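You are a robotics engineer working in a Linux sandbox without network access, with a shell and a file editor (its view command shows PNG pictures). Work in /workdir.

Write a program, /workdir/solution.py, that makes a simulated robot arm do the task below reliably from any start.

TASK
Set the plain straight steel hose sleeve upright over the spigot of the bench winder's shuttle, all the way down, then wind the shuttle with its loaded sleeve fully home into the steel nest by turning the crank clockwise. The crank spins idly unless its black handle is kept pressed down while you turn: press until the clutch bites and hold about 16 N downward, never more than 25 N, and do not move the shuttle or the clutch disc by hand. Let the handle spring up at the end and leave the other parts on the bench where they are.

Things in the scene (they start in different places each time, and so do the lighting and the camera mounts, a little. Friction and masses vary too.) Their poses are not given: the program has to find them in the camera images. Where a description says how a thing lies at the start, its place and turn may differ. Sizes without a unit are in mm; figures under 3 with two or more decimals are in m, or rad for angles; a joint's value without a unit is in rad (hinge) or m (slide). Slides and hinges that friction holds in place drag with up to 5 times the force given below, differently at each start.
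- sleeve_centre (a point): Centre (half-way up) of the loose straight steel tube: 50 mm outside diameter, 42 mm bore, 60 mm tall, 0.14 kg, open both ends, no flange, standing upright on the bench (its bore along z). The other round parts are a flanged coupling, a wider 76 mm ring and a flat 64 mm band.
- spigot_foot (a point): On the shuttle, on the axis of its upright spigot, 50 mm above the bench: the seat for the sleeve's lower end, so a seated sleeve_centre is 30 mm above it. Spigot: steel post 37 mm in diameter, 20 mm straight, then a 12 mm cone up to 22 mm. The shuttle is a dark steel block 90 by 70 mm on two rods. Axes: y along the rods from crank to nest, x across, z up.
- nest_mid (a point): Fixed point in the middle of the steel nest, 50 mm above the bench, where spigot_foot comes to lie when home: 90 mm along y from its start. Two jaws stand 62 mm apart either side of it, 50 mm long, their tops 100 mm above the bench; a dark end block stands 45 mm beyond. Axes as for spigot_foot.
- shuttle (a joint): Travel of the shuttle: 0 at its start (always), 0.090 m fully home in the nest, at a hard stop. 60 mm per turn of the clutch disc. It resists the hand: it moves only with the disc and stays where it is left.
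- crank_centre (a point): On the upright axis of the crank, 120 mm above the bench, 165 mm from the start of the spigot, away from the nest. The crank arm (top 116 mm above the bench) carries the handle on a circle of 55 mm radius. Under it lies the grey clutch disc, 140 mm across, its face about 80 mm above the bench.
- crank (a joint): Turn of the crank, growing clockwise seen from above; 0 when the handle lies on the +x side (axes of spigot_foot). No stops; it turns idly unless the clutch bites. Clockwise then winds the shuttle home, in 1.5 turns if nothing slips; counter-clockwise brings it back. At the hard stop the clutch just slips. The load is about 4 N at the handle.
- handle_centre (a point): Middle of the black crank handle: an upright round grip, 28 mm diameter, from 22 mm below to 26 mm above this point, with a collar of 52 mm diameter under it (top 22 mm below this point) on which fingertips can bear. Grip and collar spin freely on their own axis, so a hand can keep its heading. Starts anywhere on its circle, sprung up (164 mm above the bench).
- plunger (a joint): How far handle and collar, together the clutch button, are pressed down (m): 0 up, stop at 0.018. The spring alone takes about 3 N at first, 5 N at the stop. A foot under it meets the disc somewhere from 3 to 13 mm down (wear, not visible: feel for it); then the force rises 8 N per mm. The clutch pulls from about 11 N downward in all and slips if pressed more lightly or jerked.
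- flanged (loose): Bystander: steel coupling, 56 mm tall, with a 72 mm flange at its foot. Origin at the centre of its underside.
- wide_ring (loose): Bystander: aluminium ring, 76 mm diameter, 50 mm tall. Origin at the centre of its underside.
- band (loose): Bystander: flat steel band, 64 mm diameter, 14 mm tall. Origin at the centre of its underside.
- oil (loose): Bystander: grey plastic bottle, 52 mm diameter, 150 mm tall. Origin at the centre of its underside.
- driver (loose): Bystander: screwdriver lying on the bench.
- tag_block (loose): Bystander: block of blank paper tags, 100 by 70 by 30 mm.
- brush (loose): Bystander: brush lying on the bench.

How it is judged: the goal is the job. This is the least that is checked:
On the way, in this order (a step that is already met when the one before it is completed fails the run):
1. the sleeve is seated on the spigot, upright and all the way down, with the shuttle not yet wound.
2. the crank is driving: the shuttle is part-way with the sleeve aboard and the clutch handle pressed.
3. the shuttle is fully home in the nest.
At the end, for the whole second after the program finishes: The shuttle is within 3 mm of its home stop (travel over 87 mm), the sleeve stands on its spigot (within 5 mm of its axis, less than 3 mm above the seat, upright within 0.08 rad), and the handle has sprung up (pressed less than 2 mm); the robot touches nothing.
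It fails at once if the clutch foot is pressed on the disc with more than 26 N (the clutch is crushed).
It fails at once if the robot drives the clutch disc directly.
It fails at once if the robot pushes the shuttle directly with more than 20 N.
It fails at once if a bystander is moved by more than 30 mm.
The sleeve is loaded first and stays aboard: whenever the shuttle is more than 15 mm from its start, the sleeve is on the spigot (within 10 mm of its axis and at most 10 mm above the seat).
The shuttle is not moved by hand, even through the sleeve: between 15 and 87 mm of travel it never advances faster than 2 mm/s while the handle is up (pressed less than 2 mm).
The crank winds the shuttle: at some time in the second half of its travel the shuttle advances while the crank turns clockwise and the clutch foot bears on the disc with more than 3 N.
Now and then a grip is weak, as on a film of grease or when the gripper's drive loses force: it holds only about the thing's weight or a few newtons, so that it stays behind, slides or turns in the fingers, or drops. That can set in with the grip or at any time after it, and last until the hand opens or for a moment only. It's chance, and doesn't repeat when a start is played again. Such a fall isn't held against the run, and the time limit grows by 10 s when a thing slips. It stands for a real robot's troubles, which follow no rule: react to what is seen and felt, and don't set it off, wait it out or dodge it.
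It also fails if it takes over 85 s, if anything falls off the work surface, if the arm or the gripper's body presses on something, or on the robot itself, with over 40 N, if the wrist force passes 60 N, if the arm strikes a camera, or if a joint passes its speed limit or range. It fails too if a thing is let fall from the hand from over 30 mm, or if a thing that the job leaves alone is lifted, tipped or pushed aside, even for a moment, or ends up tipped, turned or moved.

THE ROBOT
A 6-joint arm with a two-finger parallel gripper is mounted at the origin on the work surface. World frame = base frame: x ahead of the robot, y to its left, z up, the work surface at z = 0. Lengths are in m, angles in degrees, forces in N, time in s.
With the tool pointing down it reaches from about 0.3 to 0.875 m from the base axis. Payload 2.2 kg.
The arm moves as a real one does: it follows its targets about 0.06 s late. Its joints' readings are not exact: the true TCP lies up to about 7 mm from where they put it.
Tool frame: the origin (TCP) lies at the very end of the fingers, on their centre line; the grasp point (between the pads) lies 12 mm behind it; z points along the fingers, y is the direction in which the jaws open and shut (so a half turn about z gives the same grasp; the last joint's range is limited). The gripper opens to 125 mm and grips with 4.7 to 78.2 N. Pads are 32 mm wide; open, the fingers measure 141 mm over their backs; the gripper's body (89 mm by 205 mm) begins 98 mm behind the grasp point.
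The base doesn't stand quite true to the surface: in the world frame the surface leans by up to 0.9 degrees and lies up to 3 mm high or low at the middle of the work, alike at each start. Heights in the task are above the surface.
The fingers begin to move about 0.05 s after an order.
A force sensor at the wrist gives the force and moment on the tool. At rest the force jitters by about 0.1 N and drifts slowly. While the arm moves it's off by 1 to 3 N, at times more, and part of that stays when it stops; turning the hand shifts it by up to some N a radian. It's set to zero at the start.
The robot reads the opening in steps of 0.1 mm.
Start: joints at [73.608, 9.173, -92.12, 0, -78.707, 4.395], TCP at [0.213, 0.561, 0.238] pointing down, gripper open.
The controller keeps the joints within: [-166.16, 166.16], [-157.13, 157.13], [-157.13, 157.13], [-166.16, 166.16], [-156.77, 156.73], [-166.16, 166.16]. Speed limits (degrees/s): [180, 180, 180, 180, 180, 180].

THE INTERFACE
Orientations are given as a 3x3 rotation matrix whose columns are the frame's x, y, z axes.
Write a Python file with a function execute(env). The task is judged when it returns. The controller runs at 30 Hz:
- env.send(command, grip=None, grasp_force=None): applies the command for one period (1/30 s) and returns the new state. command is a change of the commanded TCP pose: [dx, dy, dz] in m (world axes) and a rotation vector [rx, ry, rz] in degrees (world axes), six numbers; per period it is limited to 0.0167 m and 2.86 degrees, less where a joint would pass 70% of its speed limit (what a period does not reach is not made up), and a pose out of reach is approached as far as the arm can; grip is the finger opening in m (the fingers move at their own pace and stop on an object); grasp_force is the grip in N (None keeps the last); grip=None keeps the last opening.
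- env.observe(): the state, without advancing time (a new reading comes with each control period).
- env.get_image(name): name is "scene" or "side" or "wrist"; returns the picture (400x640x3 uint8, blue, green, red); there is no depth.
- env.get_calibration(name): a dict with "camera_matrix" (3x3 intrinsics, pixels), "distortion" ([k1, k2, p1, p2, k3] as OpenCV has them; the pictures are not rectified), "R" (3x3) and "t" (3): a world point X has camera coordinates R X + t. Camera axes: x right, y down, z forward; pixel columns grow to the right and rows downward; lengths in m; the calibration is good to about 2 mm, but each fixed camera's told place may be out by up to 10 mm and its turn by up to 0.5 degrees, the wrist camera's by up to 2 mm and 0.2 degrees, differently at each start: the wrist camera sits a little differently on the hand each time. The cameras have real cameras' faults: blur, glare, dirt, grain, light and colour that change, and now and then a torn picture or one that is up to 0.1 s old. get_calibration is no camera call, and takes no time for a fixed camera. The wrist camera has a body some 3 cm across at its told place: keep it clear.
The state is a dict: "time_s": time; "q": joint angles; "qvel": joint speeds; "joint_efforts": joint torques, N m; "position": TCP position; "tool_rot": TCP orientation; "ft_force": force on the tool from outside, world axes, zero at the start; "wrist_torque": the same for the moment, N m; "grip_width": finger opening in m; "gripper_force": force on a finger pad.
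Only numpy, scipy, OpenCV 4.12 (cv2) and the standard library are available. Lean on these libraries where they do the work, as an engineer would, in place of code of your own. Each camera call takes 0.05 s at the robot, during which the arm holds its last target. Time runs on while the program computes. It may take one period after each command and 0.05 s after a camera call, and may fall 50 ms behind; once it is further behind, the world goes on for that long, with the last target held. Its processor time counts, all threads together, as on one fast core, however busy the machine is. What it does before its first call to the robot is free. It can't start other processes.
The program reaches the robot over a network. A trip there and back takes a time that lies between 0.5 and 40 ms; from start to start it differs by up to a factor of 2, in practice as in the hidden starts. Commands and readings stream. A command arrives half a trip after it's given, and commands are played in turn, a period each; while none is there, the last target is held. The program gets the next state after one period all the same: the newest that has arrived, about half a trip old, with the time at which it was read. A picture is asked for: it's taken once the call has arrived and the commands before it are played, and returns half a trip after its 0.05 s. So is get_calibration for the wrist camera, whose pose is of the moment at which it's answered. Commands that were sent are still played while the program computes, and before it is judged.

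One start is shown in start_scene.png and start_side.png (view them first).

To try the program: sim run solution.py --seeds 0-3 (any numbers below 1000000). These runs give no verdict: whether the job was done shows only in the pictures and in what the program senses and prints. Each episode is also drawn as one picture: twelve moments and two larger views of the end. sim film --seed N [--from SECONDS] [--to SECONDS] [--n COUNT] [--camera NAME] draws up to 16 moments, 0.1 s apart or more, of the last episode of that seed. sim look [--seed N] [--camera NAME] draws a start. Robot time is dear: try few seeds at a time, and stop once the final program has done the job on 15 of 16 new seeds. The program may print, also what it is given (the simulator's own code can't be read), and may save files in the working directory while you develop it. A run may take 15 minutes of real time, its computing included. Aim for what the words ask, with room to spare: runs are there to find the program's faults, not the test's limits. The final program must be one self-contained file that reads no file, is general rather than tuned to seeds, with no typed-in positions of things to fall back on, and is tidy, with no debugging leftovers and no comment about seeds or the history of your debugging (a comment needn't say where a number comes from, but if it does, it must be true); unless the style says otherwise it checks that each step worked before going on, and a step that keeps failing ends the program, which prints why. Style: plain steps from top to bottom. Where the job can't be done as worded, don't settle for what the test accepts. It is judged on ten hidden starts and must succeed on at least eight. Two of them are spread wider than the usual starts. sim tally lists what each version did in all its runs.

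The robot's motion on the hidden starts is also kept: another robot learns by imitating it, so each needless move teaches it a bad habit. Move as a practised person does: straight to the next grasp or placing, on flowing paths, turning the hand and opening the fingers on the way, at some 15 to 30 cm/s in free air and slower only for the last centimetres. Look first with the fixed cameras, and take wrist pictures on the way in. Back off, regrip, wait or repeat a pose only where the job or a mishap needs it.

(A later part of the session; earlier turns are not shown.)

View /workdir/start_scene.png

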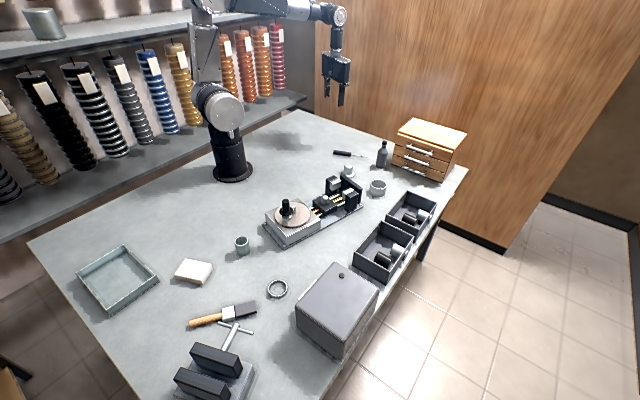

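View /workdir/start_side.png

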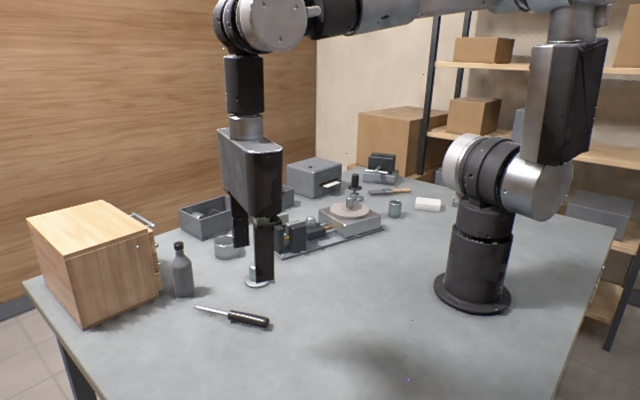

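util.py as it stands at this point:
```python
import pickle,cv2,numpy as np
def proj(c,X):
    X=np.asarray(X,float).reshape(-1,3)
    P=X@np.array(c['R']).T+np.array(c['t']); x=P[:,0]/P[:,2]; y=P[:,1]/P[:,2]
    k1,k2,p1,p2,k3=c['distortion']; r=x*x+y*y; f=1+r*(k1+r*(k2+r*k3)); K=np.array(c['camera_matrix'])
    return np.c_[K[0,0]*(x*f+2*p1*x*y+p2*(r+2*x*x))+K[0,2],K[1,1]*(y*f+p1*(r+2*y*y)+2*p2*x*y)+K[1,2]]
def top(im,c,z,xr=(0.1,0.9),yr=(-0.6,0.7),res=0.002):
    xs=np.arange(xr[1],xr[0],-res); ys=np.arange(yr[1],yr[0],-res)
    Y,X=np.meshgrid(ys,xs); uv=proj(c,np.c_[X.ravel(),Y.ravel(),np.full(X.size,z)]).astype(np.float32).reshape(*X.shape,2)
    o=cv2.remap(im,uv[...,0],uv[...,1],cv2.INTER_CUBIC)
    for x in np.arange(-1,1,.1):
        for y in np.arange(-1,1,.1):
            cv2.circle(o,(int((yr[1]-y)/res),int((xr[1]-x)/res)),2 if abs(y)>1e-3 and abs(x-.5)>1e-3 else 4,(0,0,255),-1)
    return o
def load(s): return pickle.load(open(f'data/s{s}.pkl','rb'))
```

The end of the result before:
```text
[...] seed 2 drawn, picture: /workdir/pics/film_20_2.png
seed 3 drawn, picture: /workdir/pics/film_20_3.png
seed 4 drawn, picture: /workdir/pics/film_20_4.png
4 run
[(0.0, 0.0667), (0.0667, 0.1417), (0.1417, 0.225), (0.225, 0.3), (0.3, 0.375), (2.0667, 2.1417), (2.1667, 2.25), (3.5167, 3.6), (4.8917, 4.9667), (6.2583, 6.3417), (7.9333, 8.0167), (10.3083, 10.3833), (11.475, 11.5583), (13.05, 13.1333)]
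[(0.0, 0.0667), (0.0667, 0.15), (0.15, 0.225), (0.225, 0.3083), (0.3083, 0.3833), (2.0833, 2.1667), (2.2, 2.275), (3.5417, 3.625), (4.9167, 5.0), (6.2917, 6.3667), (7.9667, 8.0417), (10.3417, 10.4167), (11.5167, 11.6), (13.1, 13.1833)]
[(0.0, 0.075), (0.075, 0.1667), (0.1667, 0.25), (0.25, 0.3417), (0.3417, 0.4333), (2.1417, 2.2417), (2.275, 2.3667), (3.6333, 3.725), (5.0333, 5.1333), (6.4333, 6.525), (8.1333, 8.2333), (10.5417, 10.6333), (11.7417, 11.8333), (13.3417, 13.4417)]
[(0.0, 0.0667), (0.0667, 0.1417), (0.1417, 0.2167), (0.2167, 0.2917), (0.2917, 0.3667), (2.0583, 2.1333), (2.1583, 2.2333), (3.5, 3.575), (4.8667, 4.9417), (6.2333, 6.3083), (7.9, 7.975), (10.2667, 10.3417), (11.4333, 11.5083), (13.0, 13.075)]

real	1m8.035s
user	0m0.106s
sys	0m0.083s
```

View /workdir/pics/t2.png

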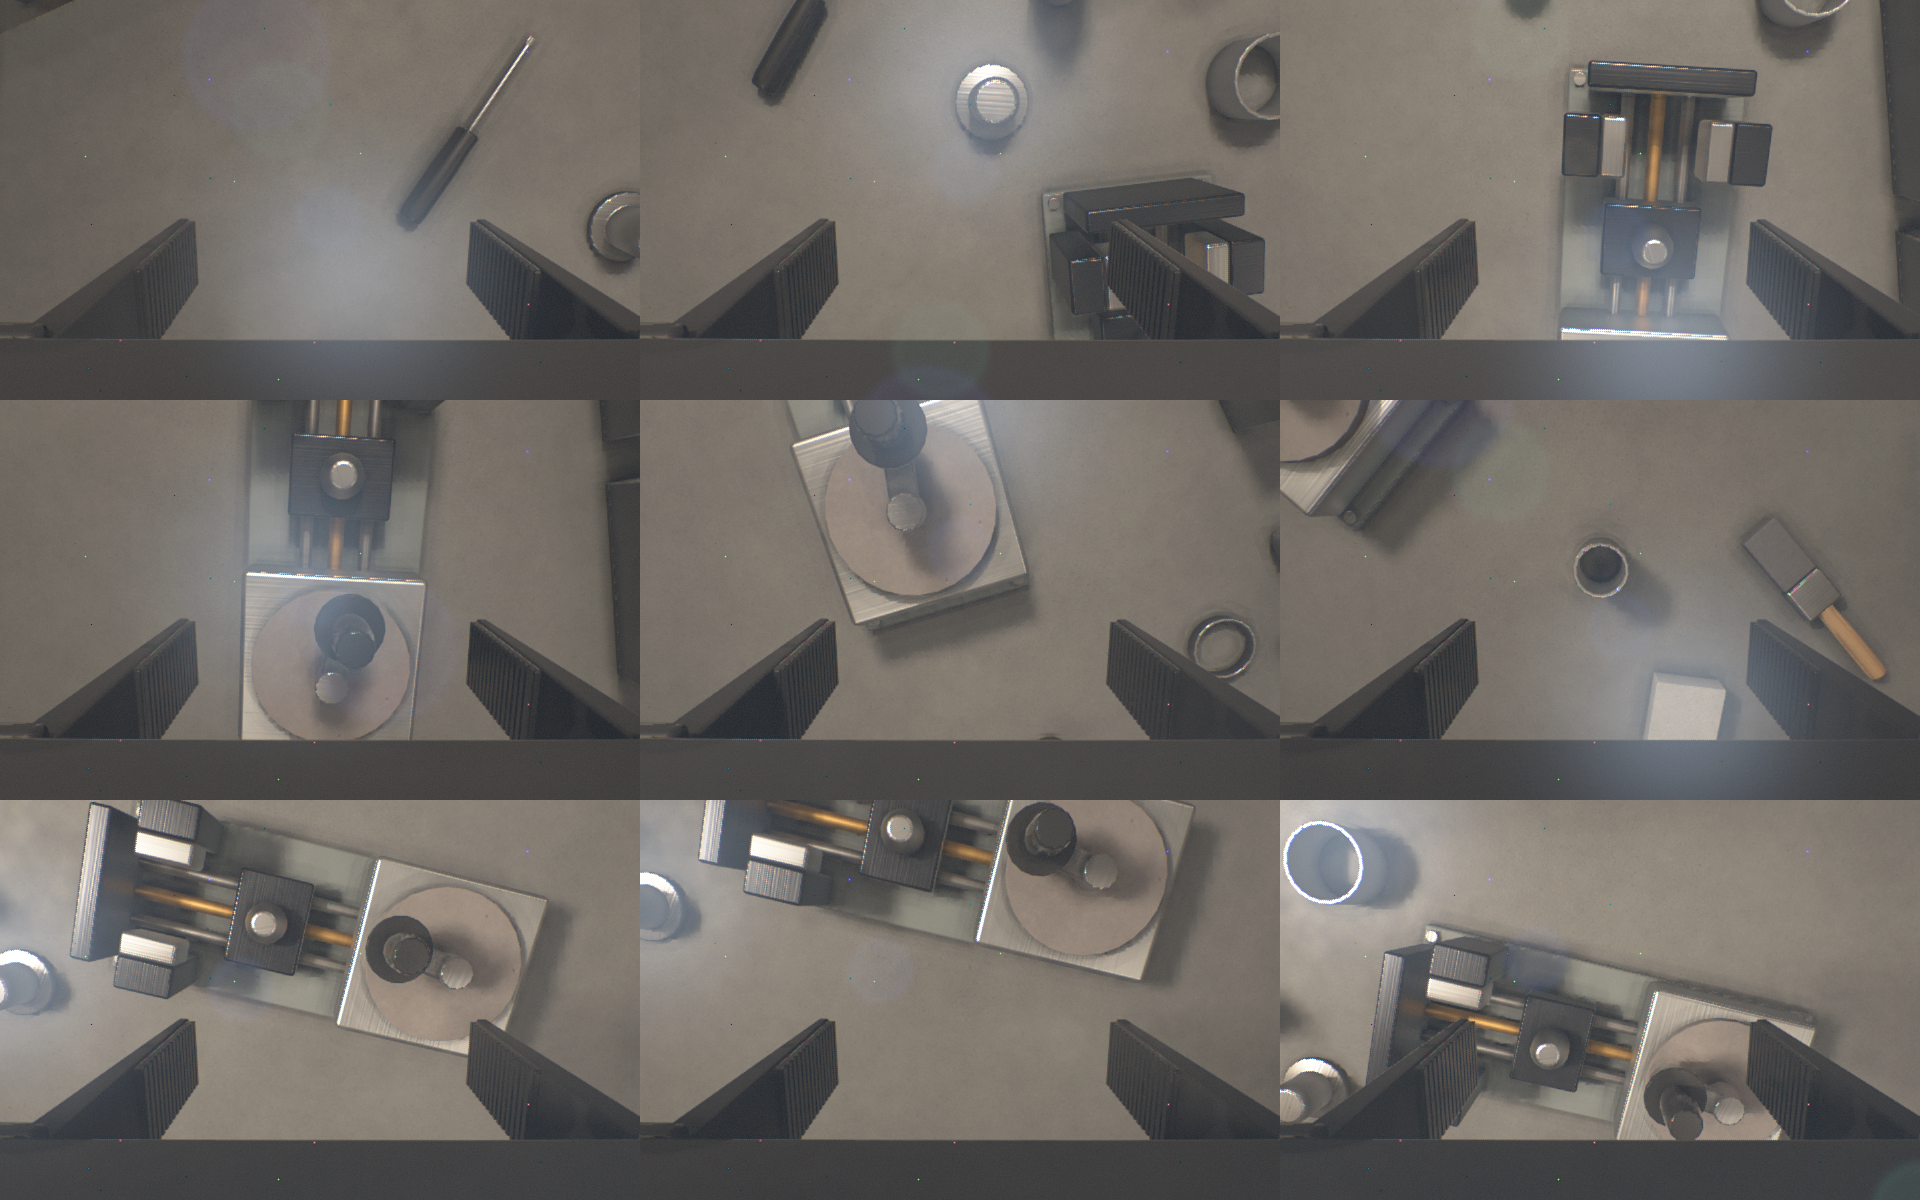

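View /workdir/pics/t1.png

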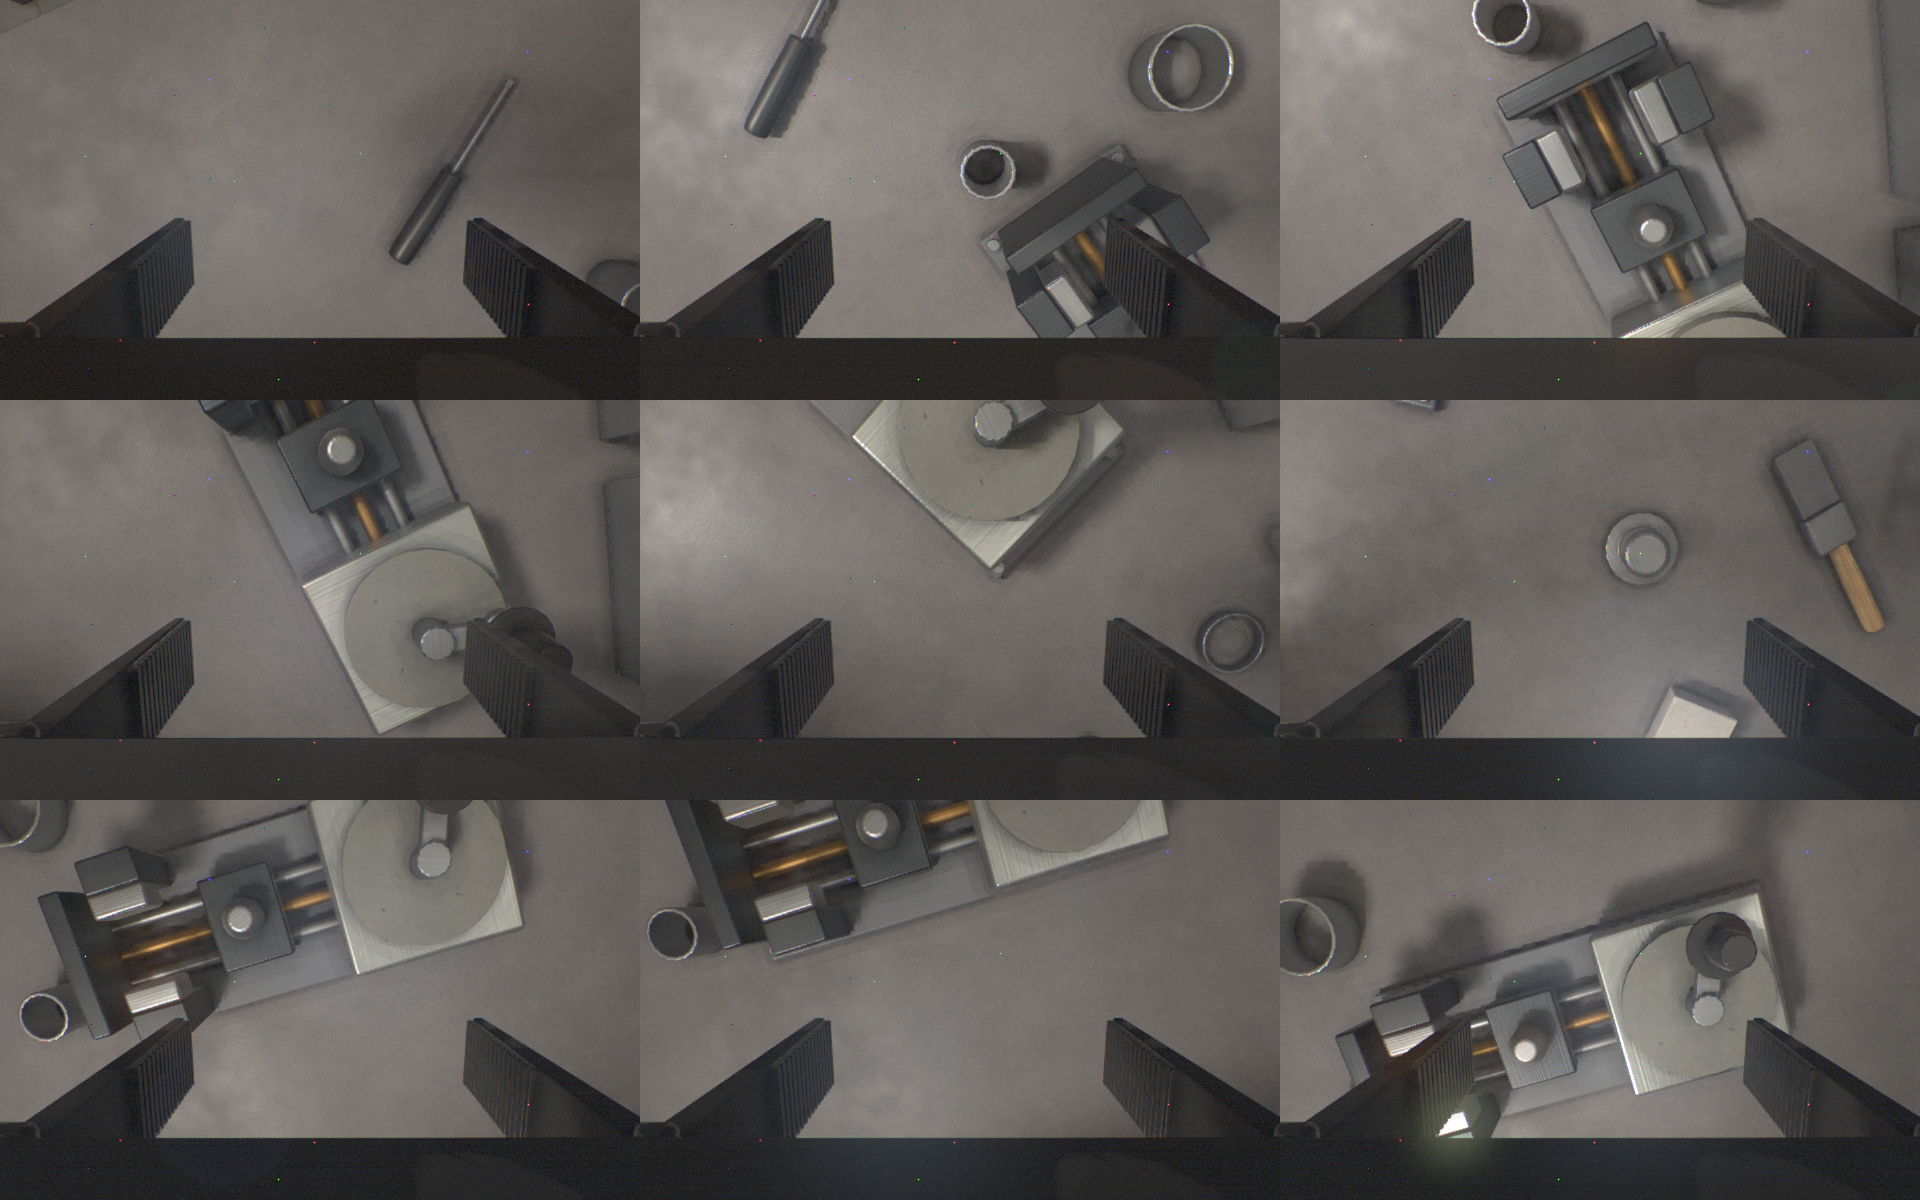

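```bash
cd /workdir; cat > tri.py <<'E'
from util import *
from scipy.optimize import least_squares
sh,log=pickle.load(open('data/f2.pkl','rb'))
W=[x for x in sh if x[0]=='wrist']
def tri(obs):
    def r(X): return np.concatenate([proj(W[i][2],X)[0]-(np.array(uv)-[640*(i%3),400*(i//3)]) for i,uv in obs.items()])
    s=least_squares(r,[.5,0,.1]); return s.x,np.round(s.fun,1)
a=tri({2:(1654,250),3:(343,472),6:(262,923),7:(899,828),8:(1546,1054)});print('spigot',a)
b=tri({3:(331,688),4:(905,511),6:(456,972),7:(1100,871),8:(1729,1110)});print('hub',b)
print('flange top',tri({1:(996,101),6:(12,989)}))
y=a[0]-b[0]; y[2]=0; print(np.linalg.norm(y)); y/=np.linalg.norm(y); x=np.array([y[1],-y[0],0]); o=a[0]*[1,1,0]
def L(n,obs):
    X,r=tri(obs); print(n,np.round(np.array([(X-o)@x,(X-o)@y,X[2]])*1000,1),r)
L('house -x +y',{2:(1561,326),3:(245,573),4:(793,446),6:(337,1025),7:(975,940)})
L('house +x +y',{2:(1726,332),3:(426,582),6:(378,859),8:(1654,991)})
L('house +x -y',{4:(1028,573),6:(547,899),7:(1194,805),8:(1815,1027)})
L('house -x -y',{4:(854,624),7:(1141,979)})
L('end -x +y',{2:(1589,61),6:(70,956),7:(699,860),1:(1081,213)})
L('end +x -y',{2:(1756,85),6:(110,806),8:(1403,953)})
L('post -x +y',{2:(1564,113),6:(113,984),7:(743,891)})
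L('post -x -y',{2:(1562,175),6:(168,998),7:(799,905)})
L('shuttle -x -y',{2:(1600,277),3:(289,515),6:(293,975),7:(933,892),8:(1577,1092)})
L('plate -x +y',{1:(1042,193),2:(1568,66)})
L('plate +x +y',{1:(1213,172),8:(1426,923)})
L('handle top',{3:(352,648),4:(875,417),6:(405,951),7:(1052,828),8:(1685,1126)})
def rect(i,z,xr=(-.11,.11),yr=(-.29,.19),res=.0005):
    Y,X=np.meshgrid(np.arange(yr[0],yr[1],res),np.arange(xr[0],xr[1],res))
    P=o+X.reshape(-1,1)*x+Y.reshape(-1,1)*y+[0,0,z]
    uv=proj(W[i][2],P).astype(np.float32).reshape(*X.shape,2); im=cv2.remap(W[i][1],uv[...,0],uv[...,1],cv2.INTER_CUBIC)
    im=cv2.convertScaleAbs(im,alpha=1.5)
    for u in np.arange(-.3,.2,.01):
        for v in np.arange(-.1,.11,.01):
            big=abs(round(u*100))%5==0 and abs(round(v*100))%5==0
            cv2.circle(im,(round((u-yr[0])/res),round((v-xr[0])/res)),2 if big else 0,(0,0,255),-1)
    cv2.putText(im,f'{i} z={z}',(5,20),0,.7,(0,255,0),2)
    return im
t=[rect(6,.008),rect(6,.05),rect(6,.07),rect(6,.1),rect(2,.1),rect(2,.05)]
cv2.imwrite('pics/t.png',np.vstack([np.hstack(t[i:i+2]) for i in (0,2,4)]))
F=np.array([s['ft_force'] for p,s in log]); E=np.array([s['position']-p for p,s in log])
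np.set_printoptions(precision=2,suppress=True,linewidth=150)
print(np.c_[F,E*1000][::8])
E
python3 tri.py
```

View /workdir/pics/t.png

```text
spigot (array([0.52995398, 0.13628724, 0.07471775]), array([-1. , -0.1,  0.1,  0.8,  0.1,  0. , -0.2, -0.8, -0.6, -0.1]))
hub (array([ 0.49176378, -0.02479411,  0.11387694]), array([ 0.5, -0.9,  0.2,  0.3,  0.1,  0.6,  1.4, -0.2, -1.3,  0.3]))
flange top (array([0.46637886, 0.40306893, 0.01966813]), array([-3.8,  2.9, -1.7, -4.9]))
0.16554665205620234
house -x +y [-78.9 -87.   54.4] [-1.5  1.   0.4 -1.3  0.6 -0.4 -0.6 -1.   1.3  0.8]
house +x +y [ 78.8 -86.6  51.9] [-0.4  2.1 -2.  -1.1 -0.6 -0.9  0.2 -1.7]
house +x -y [  79.5 -245.    56.9] [ 0.1 -0.5 -0.  -0.1  0.8  0.6 -0.4 -0.1]
house -x -y [ -78.1 -243.2   64.3] [ 0.4 -0.8  0.4  0.8]
end -x +y [-64.1 151.7  91.4] [-1.8 -0.4  0.6  0.5  0.4 -0.1  2.2 -0.9]
end +x -y [ 65.8 139.8  84.9] [-3.   2.2 -0.7 -1.8 -1.4 -1.5]
post -x +y [-79.8 112.1  93.1] [ 0.1 -0.4 -0.1  1.   0.4 -0.8]
post -x -y [-79.9  64.   95.4] [-0.8 -0.1 -0.7  0.3  1.  -1.1]
shuttle -x -y [-43.6 -37.3  45.5] [-0.1 -1.3 -0.3  1.1  1.5  0.6 -0.2 -1.6 -1.2  0.8]
plate -x +y [-83.6 153.3   9. ] [-0.6  0.6  0.7 -0.5]
plate +x +y [ 85.9 152.6   4.6] [-1.2  1.6 -1.2 -1.6]
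handle top [   8.5 -110.9  179.6] [ 1.3 -1.4  0.9 -2.7  4.3  5.1  1.3  1.3 -2.3 -2.6]
[[  0.13  -0.03  -0.09  -0.04   0.03  -0.  ]
 [ -0.62   1.22   0.74  -9.    10.32   1.05]
 [ -1.26   1.     1.03 -20.13  20.96  -0.2 ]
 [  0.06  -0.6   -0.54 -20.62  23.18   0.56]
 [  1.93  -0.43  -0.21  -9.74  11.79   0.95]
 [  0.73  -0.57  -0.18   0.91  -0.47   0.76]
 [ -0.     0.04  -0.01   1.05  -0.33   0.22]
 [ -0.84   1.85  -0.01  -4.52  11.09   0.3 ]
 [ -0.32   1.74  -0.86 -11.56  25.11   0.97]
 [  0.89  -1.9    0.67  -6.72  14.46   0.95]
 [  0.67  -1.05   0.09   0.86  -1.12   0.13]
 [  0.06  -0.2    0.18   0.55  -0.09   0.16]
 [  0.72   1.86   0.53   1.43  15.97   0.77]
 [  0.23   0.37   0.02   1.57  23.83   0.9 ]
 [ -0.41  -0.93   0.5    2.3    9.04   1.2 ]
 [  0.08   0.55  -0.11   1.49  -0.33   0.56]
 [  0.22  -0.13  -0.05   1.06   1.26   0.41]
 [ -0.29   2.42  -0.43   0.71  19.64  -0.38]
 [ -0.4   -0.28  -0.78  -0.39  22.12  -0.66]
 [ -0.46  -2.22   0.16  -1.31   4.44  -1.25]
 [ -0.1   -0.46   0.13  -0.01  -0.26  -0.16]
 [  0.07   0.14  -0.04   1.4    4.1    0.22]
 [  1.01   0.98   0.28   3.82  20.71   0.27]
 [  0.44   0.48   0.63   4.62  27.75   0.2 ]
 [ -0.64  -1.     0.21   2.9   17.07  -0.53]
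 [ -0.02  -1.3   -0.09   0.98   0.85  -0.82]
 [ -0.43  -0.28  -0.31   0.69  -0.34  -0.33]
 [ -0.31  -0.7   -0.35   1.    -3.38   0.11]
 [  0.64  -0.99  -0.37   0.64 -14.93  -0.57]
 [ -0.06  -1.59   0.11   0.51 -26.55  -0.89]
 [ -0.32  -1.3   -0.09   0.5  -31.55  -0.58]
 [  0.45   0.61   0.85   0.56 -27.59   0.08]
 [ -0.08  -0.4   -0.1   -0.89 -16.66  -0.4 ]
 [ -0.25   0.75  -0.09  -0.52  -3.97   0.55]
 [  0.    -0.54  -0.07   0.42   0.18   0.36]
 [ -0.05  -0.28  -0.1    1.2    0.13   0.14]
 [  0.92  -0.47  -0.01  15.31  -0.97   0.19]
 [ -0.88   0.16   0.78  11.98  -0.69   1.49]
 [ -0.24  -0.05   0.15   1.21  -0.23   1.34]
 [ -0.05  -0.29   0.07   0.77  -0.34   0.05]
 [ -1.32   0.41   0.85 -14.64   0.45  -0.36]
 [  0.66  -1.11   0.18 -25.9    0.49  -1.1 ]
 [  0.93  -1.34  -0.05 -18.5    0.23  -3.52]
 [  1.42  -0.03  -0.18  -1.16   0.25  -4.95]
 [ -0.03  -0.28  -0.05   0.78   0.18  -0.55]]
```

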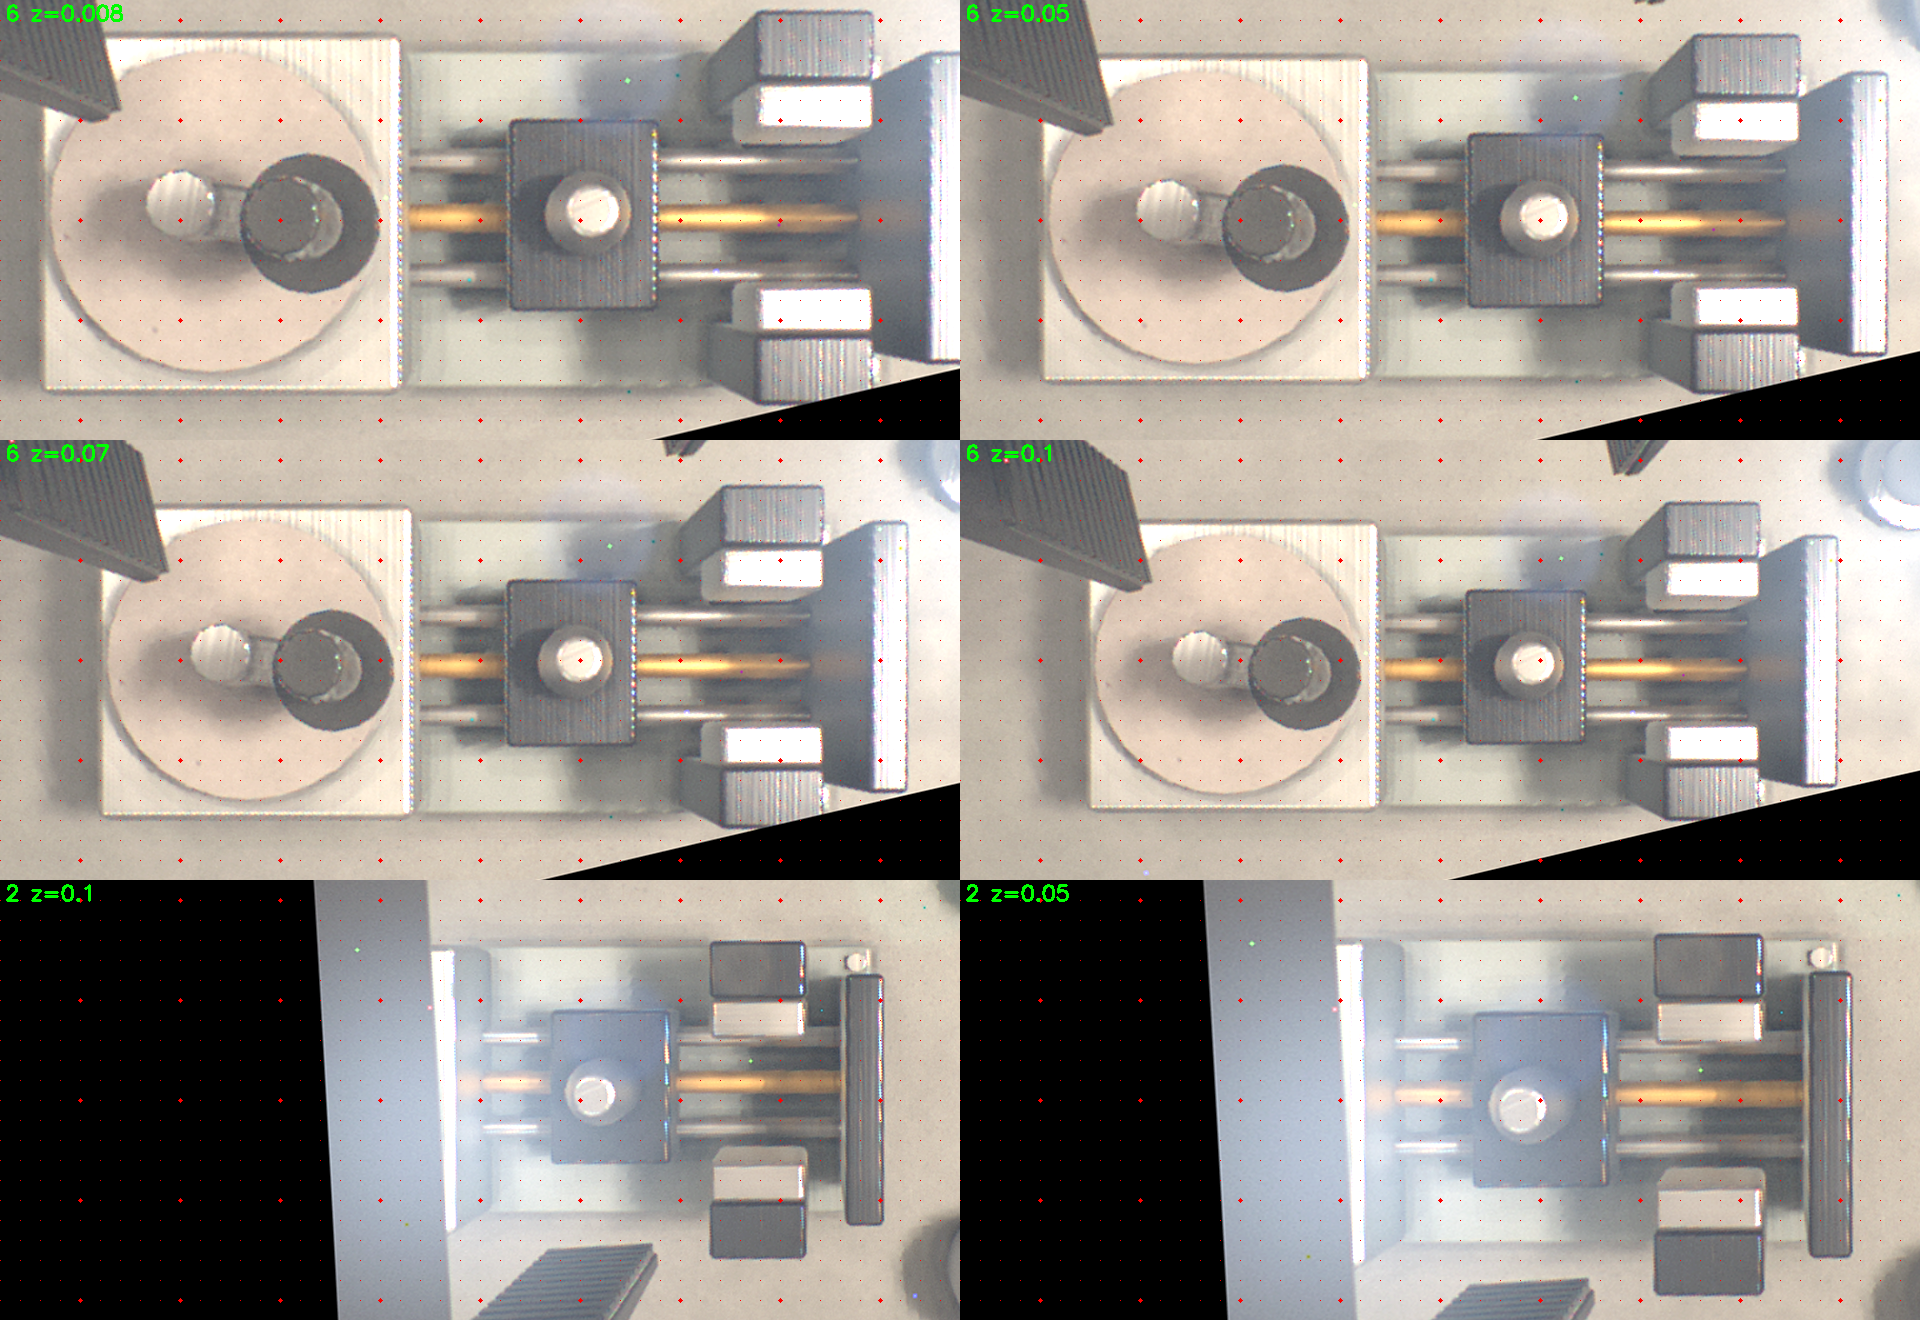

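```bash
cd /workdir; cat > vis.py <<'E'
import cv2
import numpy as np
from scipy.ndimage import maximum_filter

MM = 1e-3
UP = np.array([0.0, 0.0, 1.0])

def turn(angle):
    c, s = np.cos(angle), np.sin(angle)
    return np.array([[c, -s, 0], [s, c, 0], [0, 0, 1]])

def both_sides(x0, x1, *rest):
    return [(x0, x1, *rest), (-x1, -x0, *rest)]

class Shape:
    """Boxes (x0, x1, y0, y1, z0, z1) and upright cylinders (x, y, radius, z0, z1[, bore radius]) in mm."""
    def __init__(self, boxes=(), cylinders=(), spacing=8):
        self.boxes = np.reshape(boxes, (-1, 3, 2)) * MM
        self.cylinders = [np.array((*c, 0)[:6]) * MM for c in cylinders]
        self.spacing = spacing * MM
        parts = []
        for (x0, x1), (y0, y1), (z0, z1) in self.boxes:
            corners = [(x0, y0), (x1, y0), (x1, y1), (x0, y1)]
            for a, b in zip(corners, corners[1:] + corners[:1]):
                parts += [self.line((*a, z1), (*b, z1)), self.line((*a, z0), (*b, z0)), self.line((*a, z0), (*a, z1))]
        for x, y, r, z0, z1, bore in self.cylinders:
            parts += [self.circle(x, y, z1, r), self.circle(x, y, z0, r)]
            if bore:
                parts.append(self.circle(x, y, z1, bore))
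        self.parts=parts
        self.fixed = np.vstack(parts)

    def line(self, a, b):
        a, b = np.array(a), np.array(b)
        length = np.linalg.norm(b - a)
        n = int(length / self.spacing)
        u = (np.arange(n)[:, None] + 0.5) / max(n, 1)
        return np.c_[a + u * (b - a), np.tile((b - a) / length, (n, 1))]

    def circle(self, x, y, z, r):
        a = np.linspace(0, 2 * np.pi, max(12, int(2 * np.pi * r / self.spacing)), endpoint=False)
        return np.c_[x + r * np.cos(a), y + r * np.sin(a), z + 0 * a, -np.sin(a), np.cos(a), 0 * a]

    def edges(self, eye):
        """Points and tangents of the edges seen from eye (in the shape's frame)."""
        parts = [self.fixed]
        for x, y, r, z0, z1, _ in self.cylinders:
            distance = np.hypot(eye[0] - x, eye[1] - y)
            if distance > 0.3 * (eye[2] - z1):
                for side in (-1, 1):
                    a = np.arctan2(eye[1] - y, eye[0] - x) + side * np.arccos(min(1, r / distance))
                    foot = (x + r * np.cos(a), y + r * np.sin(a))
                    parts.append(self.line((*foot, z0), (*foot, z1)))
        edges = np.vstack(parts)
        edges = edges[~self.hides(edges[:, :3], eye)]
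        return edges[:, :3], edges[:, 3:]

    def hides(self, points, eye):
        ray = eye - points + 1e-9
        skin = 0.3 * MM
        t = (self.boxes[:, None] + [skin, -skin] - points[..., None]) / ray[..., None]
        hidden = (t.min(3).max(2).clip(0) < t.max(3).min(2)).any(0)
        for x, y, r, z0, z1, _ in self.cylinders:
            offset = points[:, :2] - (x, y)
            t = -(offset * ray[:, :2]).sum(1) / (ray[:, :2] ** 2).sum(1)
            enter, leave = ((z0 - points[:, 2]) / ray[:, 2]).clip(0), (z1 - skin - points[:, 2]) / ray[:, 2]
            nearest = offset + t.clip(enter, leave)[:, None] * ray[:, :2]
            hidden |= (leave > enter) & (np.hypot(*nearest.T) < r - skin)
        return hidden

FRAME = [(-85, 85, -265, 155, 0, 12), (-80, 80, -245, -85, 12, 62), (-65, 65, 135, 155, 12, 95),
         *both_sides(50, 80, 65, 115, 12, 100), *both_sides(31, 50, 65, 115, 70, 100)]
WINDER = Shape(FRAME + [(-45, 45, -35, 35, 20, 50)], [(0, -165, 70, 70, 80), (0, -165, 14, 80, 120), (0, 0, 18.5, 50, 70), (0, 0, 11, 70, 82)], 10)
DISC = Shape([], [(0, 0, 70, 70, 80)], 14)
HANDLE = Shape([], [(0, 0, 14, 142, 190), (0, 0, 26, 136, 142)], 4)
SLEEVE = Shape([], [(0, 0, 25, 0, 60, 21)], 6)
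FLANGED = Shape([], [(0, 0, 36, 0, 8), (0, 0, 22, 8, 56)], 6)

class View:
    def __init__(self, image, calibration, state):
        self.K = np.array(calibration["camera_matrix"], float)
        R, t = np.array(calibration["R"]), np.array(calibration["t"])
        self.P = self.K @ np.c_[R, t]
        self.eye = -R.T @ t
        grey = cv2.cvtColor(image, cv2.COLOR_BGR2GRAY)
        self.grey = cv2.undistort(grey, self.K, np.array(calibration["distortion"], float))
        self.clear = np.zeros(grey.shape, np.uint8)
        self.clear[4:-4, 4:-4] = 1
        half = state["grip_width"] / 2
        hand = [(-.018, .018, half - .002, half + .012, -.11, .002), (-.018, .018, -half - .012, .002-half, -.11, .002),
                (-.046, .046, -.104, .104, -.17, -.108)]
        for box in hand:
            corners = np.stack(np.meshgrid(box[:2], box[2:4], box[4:]), -1).reshape(-1, 3)
            self.cover(corners @ state["tool_rot"].T + state["position"])
        smooth = cv2.GaussianBlur(np.sqrt(self.grey.astype(np.float32) + 10), (0, 0), 0.8)
        gx, gy = cv2.Sobel(smooth, cv2.CV_32F, 1, 0), cv2.Sobel(smooth, cv2.CV_32F, 0, 1)
        energy = gx * gx + gy * gy + 1e-6
        floor = 4 * np.median(energy[::4, ::4]) + 0.3
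        weight = self.clear / np.sqrt(energy * (cv2.GaussianBlur(energy, (0, 0), 2.5) + floor))
        self.sharp = cv2.merge([(gx * gx - gy * gy) * weight, 2 * gx * gy * weight])
        self.soft = cv2.GaussianBlur(self.sharp, (0, 0), 1.5)

    def cover(self, points):
        cv2.fillConvexPoly(self.clear, cv2.convexHull(self.project(points).astype(np.int32)), 0)

    def project(self, points):
        h = points @ self.P[:, :3].T + self.P[:, 3]
        return h[..., :2] / h[..., 2:]

    def match(self, shape, pose, shifts, soft=False):
        """Sum of edge evidence for the shape at pose (x, y, z, yaw) moved by each of shifts, and the point count."""
        R = turn(pose[3])
        points, tangents = shape.edges(R.T @ (self.eye - pose[:3]))
        points, tangents = points @ R.T, tangents @ R.T
        along = self.project(points + pose[:3] + MM * tangents) - self.project(points + pose[:3])
        angle = 2 * np.arctan2(along[:, 1], along[:, 0])
        weight = np.hypot(*along.T); weight/=weight.mean()
        expected = (-weight[:, None] * np.c_[np.cos(angle), np.sin(angle)]).astype(np.float32)
        origins = ((pose[:3] + shifts) @ self.P[:, :3].T + self.P[:, 3]).astype(np.float32)
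        offsets = (points @ self.P[:, :3].T).astype(np.float32)
        u, v, w = (np.add.outer(origins[:, i], offsets[:, i]) for i in range(3))
        found = cv2.remap(self.soft if soft else self.sharp, u / w, v / w, cv2.INTER_LINEAR)
        return found.reshape(len(shifts), -1) @ expected.ravel() / len(points)

def grid(xy, step, z=0):
    a = np.arange(-round(xy / step), round(xy / step) + 1) * step
    return np.stack(np.meshgrid(a, a, [-z, 0, z] if z else [0], indexing="ij"), -1).reshape(-1, 3)

def match(views, shape, pose, shifts=np.zeros((1, 3)), soft=False):
    return np.mean([view.match(shape, pose, shifts, soft) for view in views], axis=0)

def fit(views, shape, pose, stages):
    pose = np.array(pose, float)
    for reach, step, dz, dyaw in stages:
        shifts = grid(reach * MM, step * MM, dz * MM)
        yaws = pose[3] + np.radians([-dyaw, 0, dyaw] if dyaw else [0])
        scores = np.array([match(views, shape, np.r_[pose[:3], yaw], shifts, step >= 4) for yaw in yaws])
        i, j = np.unravel_index(scores.argmax(), scores.shape)
        pose = np.r_[pose[:3] + shifts[j], yaws[i]]
    return pose, scores.max()

def search(views, shape, step, count, soft):
    """Best places of a round shape within the arm's reach."""
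    tile = grid(0.09, step)
    ...
E
cat > t1.py <<'E'
from vis import *
from util import load
import time
def peaks(views,shape,step,count,soft,n=None):
    n=int(round(.24/step)); a=(np.arange(n)-(n-1)/2)*step
    tile=np.stack(np.meshgrid(a,a,[0],indexing='ij'),-1).reshape(-1,3)
    xs=[.37,.61]; ys=[-.48,-.24,0,.24,.48]
    S=np.block([[match(views,shape,np.array([x,y,0,0]),tile,soft).reshape(n,n) for y in ys] for x in xs])
    i,j=np.nonzero(S==maximum_filter(S,int(.04/step))); o=np.argsort(-S[i,j])[:count]
    return [(np.array([xs[0]+a[0]+i[k]*step,ys[0]+a[0]+j[k]*step,0,0]),S[i[k],j[k]]) for k in o]
def draw(v,im,shape,pose,f,col,off=(0,0)):
    R=turn(pose[3]); p,_=shape.edges(R.T@(v.eye-pose[:3]))
    for u in v.project(p@R.T+pose[:3]): cv2.circle(im,tuple(((u-off+.5)*f-.5).round().astype(int)),1,col,-1)
if __name__=='__main__':
  T=[];res={}
  for s in range(16):
    d=load(s); t0=time.time()
    V=[View(*d[n],d['state']) for n in ('scene','side')]; t1=time.time()
    pk=peaks(V,DISC,.006,6,True); t2=time.time()
    c=[]
    for p,sc in pk[:3]:
        ys=np.radians(np.arange(0,360,6))
        ps=[np.r_[p[:3]+turn(y)@[0,.165,0],y] for y in ys]
        ss=[match(V[:1],WINDER,q,grid(.006,.006),True).max() for q in ps]
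        c.append(fit(V,WINDER,ps[np.argmax(ss)],[(12,4,0,3),(4,2,0,1.5),(2,1,0,.7)]))
    t3=time.time()
    b=max(c,key=lambda x:x[1]); res[s]=b[0]
    print(s,np.round([x[1] for x in pk],2),np.round([x[1] for x in c],2),np.round(b[0][:2],3),np.degrees(b[0][3]).round(1),np.round([t1-t0,t2-t1,t3-t2],2))
    if s in (2,7,15):
      for v in V:
        o=v.project(b[0][:3]+[0,-.05,.06]).astype(int)-[80,55]
        im=cv2.cvtColor(cv2.resize(v.grey[o[1]:o[1]+110,o[0]:o[0]+160],None,fx=5,fy=5,interpolation=cv2.INTER_CUBIC),cv2.COLOR_GRAY2BGR)
        draw(v,im,WINDER,b[0],5,(0,0,255),o); T.append(im)
  cv2.imwrite('pics/t.png',np.vstack([np.hstack(T[i:i+2]) for i in (0,2,4)]))
  import pickle; pickle.dump(res,open('data/wp.pkl','wb'))
E
OMP_NUM_THREADS=1 python3 t1.py
```

View /workdir/pics/t.png

```text
0 [0.36 0.31 0.29 0.27 0.26 0.26] [0.38 0.1  0.29] [0.597 0.147] 342.8 [0.08 0.12 2.08]
1 [0.44 0.35 0.3  0.29 0.29 0.29] [0.38 0.1  0.12] [0.542 0.144] 15.8 [0.07 0.07 2.05]
2 [0.5  0.34 0.32 0.31 0.29 0.28] [0.45 0.11 0.15] [0.536 0.137] 346.5 [0.05 0.05 1.76]
3 [0.51 0.36 0.29 0.29 0.29 0.29] [0.53 0.14 0.14] [0.461 0.106] 3.7 [0.04 0.04 2.  ]
4 [0.41 0.38 0.32 0.3  0.3  0.28] [0.4  0.08 0.1 ] [0.627 0.122] 345.0 [0.03 0.06 2.18]
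5 [0.44 0.35 0.27 0.25 0.24 0.24] [0.38 0.14 0.08] [0.645 0.011] 352.5 [0.03 0.07 2.22]
6 [0.48 0.36 0.32 0.32 0.29 0.28] [0.49 0.12 0.35] [0.514 0.131] 356.3 [0.03 0.06 2.25]
7 [0.46 0.34 0.33 0.32 0.28 0.28] [0.44 0.12 0.1 ] [0.569 0.176] 351.0 [0.04 0.07 2.37]
8 [0.4  0.38 0.3  0.28 0.24 0.24] [0.1  0.38 0.12] [0.552 0.135] 9.0 [0.07 0.08 2.46]
9 [0.39 0.38 0.35 0.33 0.29 0.26] [0.43 0.37 0.14] [0.491 0.015] 9.7 [0.06 0.07 2.82]
10 [0.5  0.31 0.31 0.3  0.28 0.27] [0.44 0.12 0.1 ] [0.584 0.081] 347.3 [0.04 0.06 2.37]
11 [0.46 0.35 0.32 0.29 0.29 0.29] [0.42 0.1  0.12] [0.53  0.135] 342.8 [0.06 0.06 2.37]
12 [0.43 0.38 0.31 0.28 0.28 0.27] [0.42 0.14 0.08] [0.614 0.099] 348.0 [0.06 0.08 2.47]
13 [0.54 0.33 0.33 0.32 0.32 0.31] [0.4  0.15 0.26] [0.638 0.075] 351.0 [0.05 0.07 2.41]
14 [0.53 0.3  0.28 0.28 0.25 0.25] [0.56 0.12 0.09] [0.478 0.125] 12.7 [0.07 0.06 2.55]
15 [0.47 0.35 0.31 0.3  0.27 0.27] [0.42 0.1  0.1 ] [0.574 0.055] 344.2 [0.09 0.06 2.33]
```

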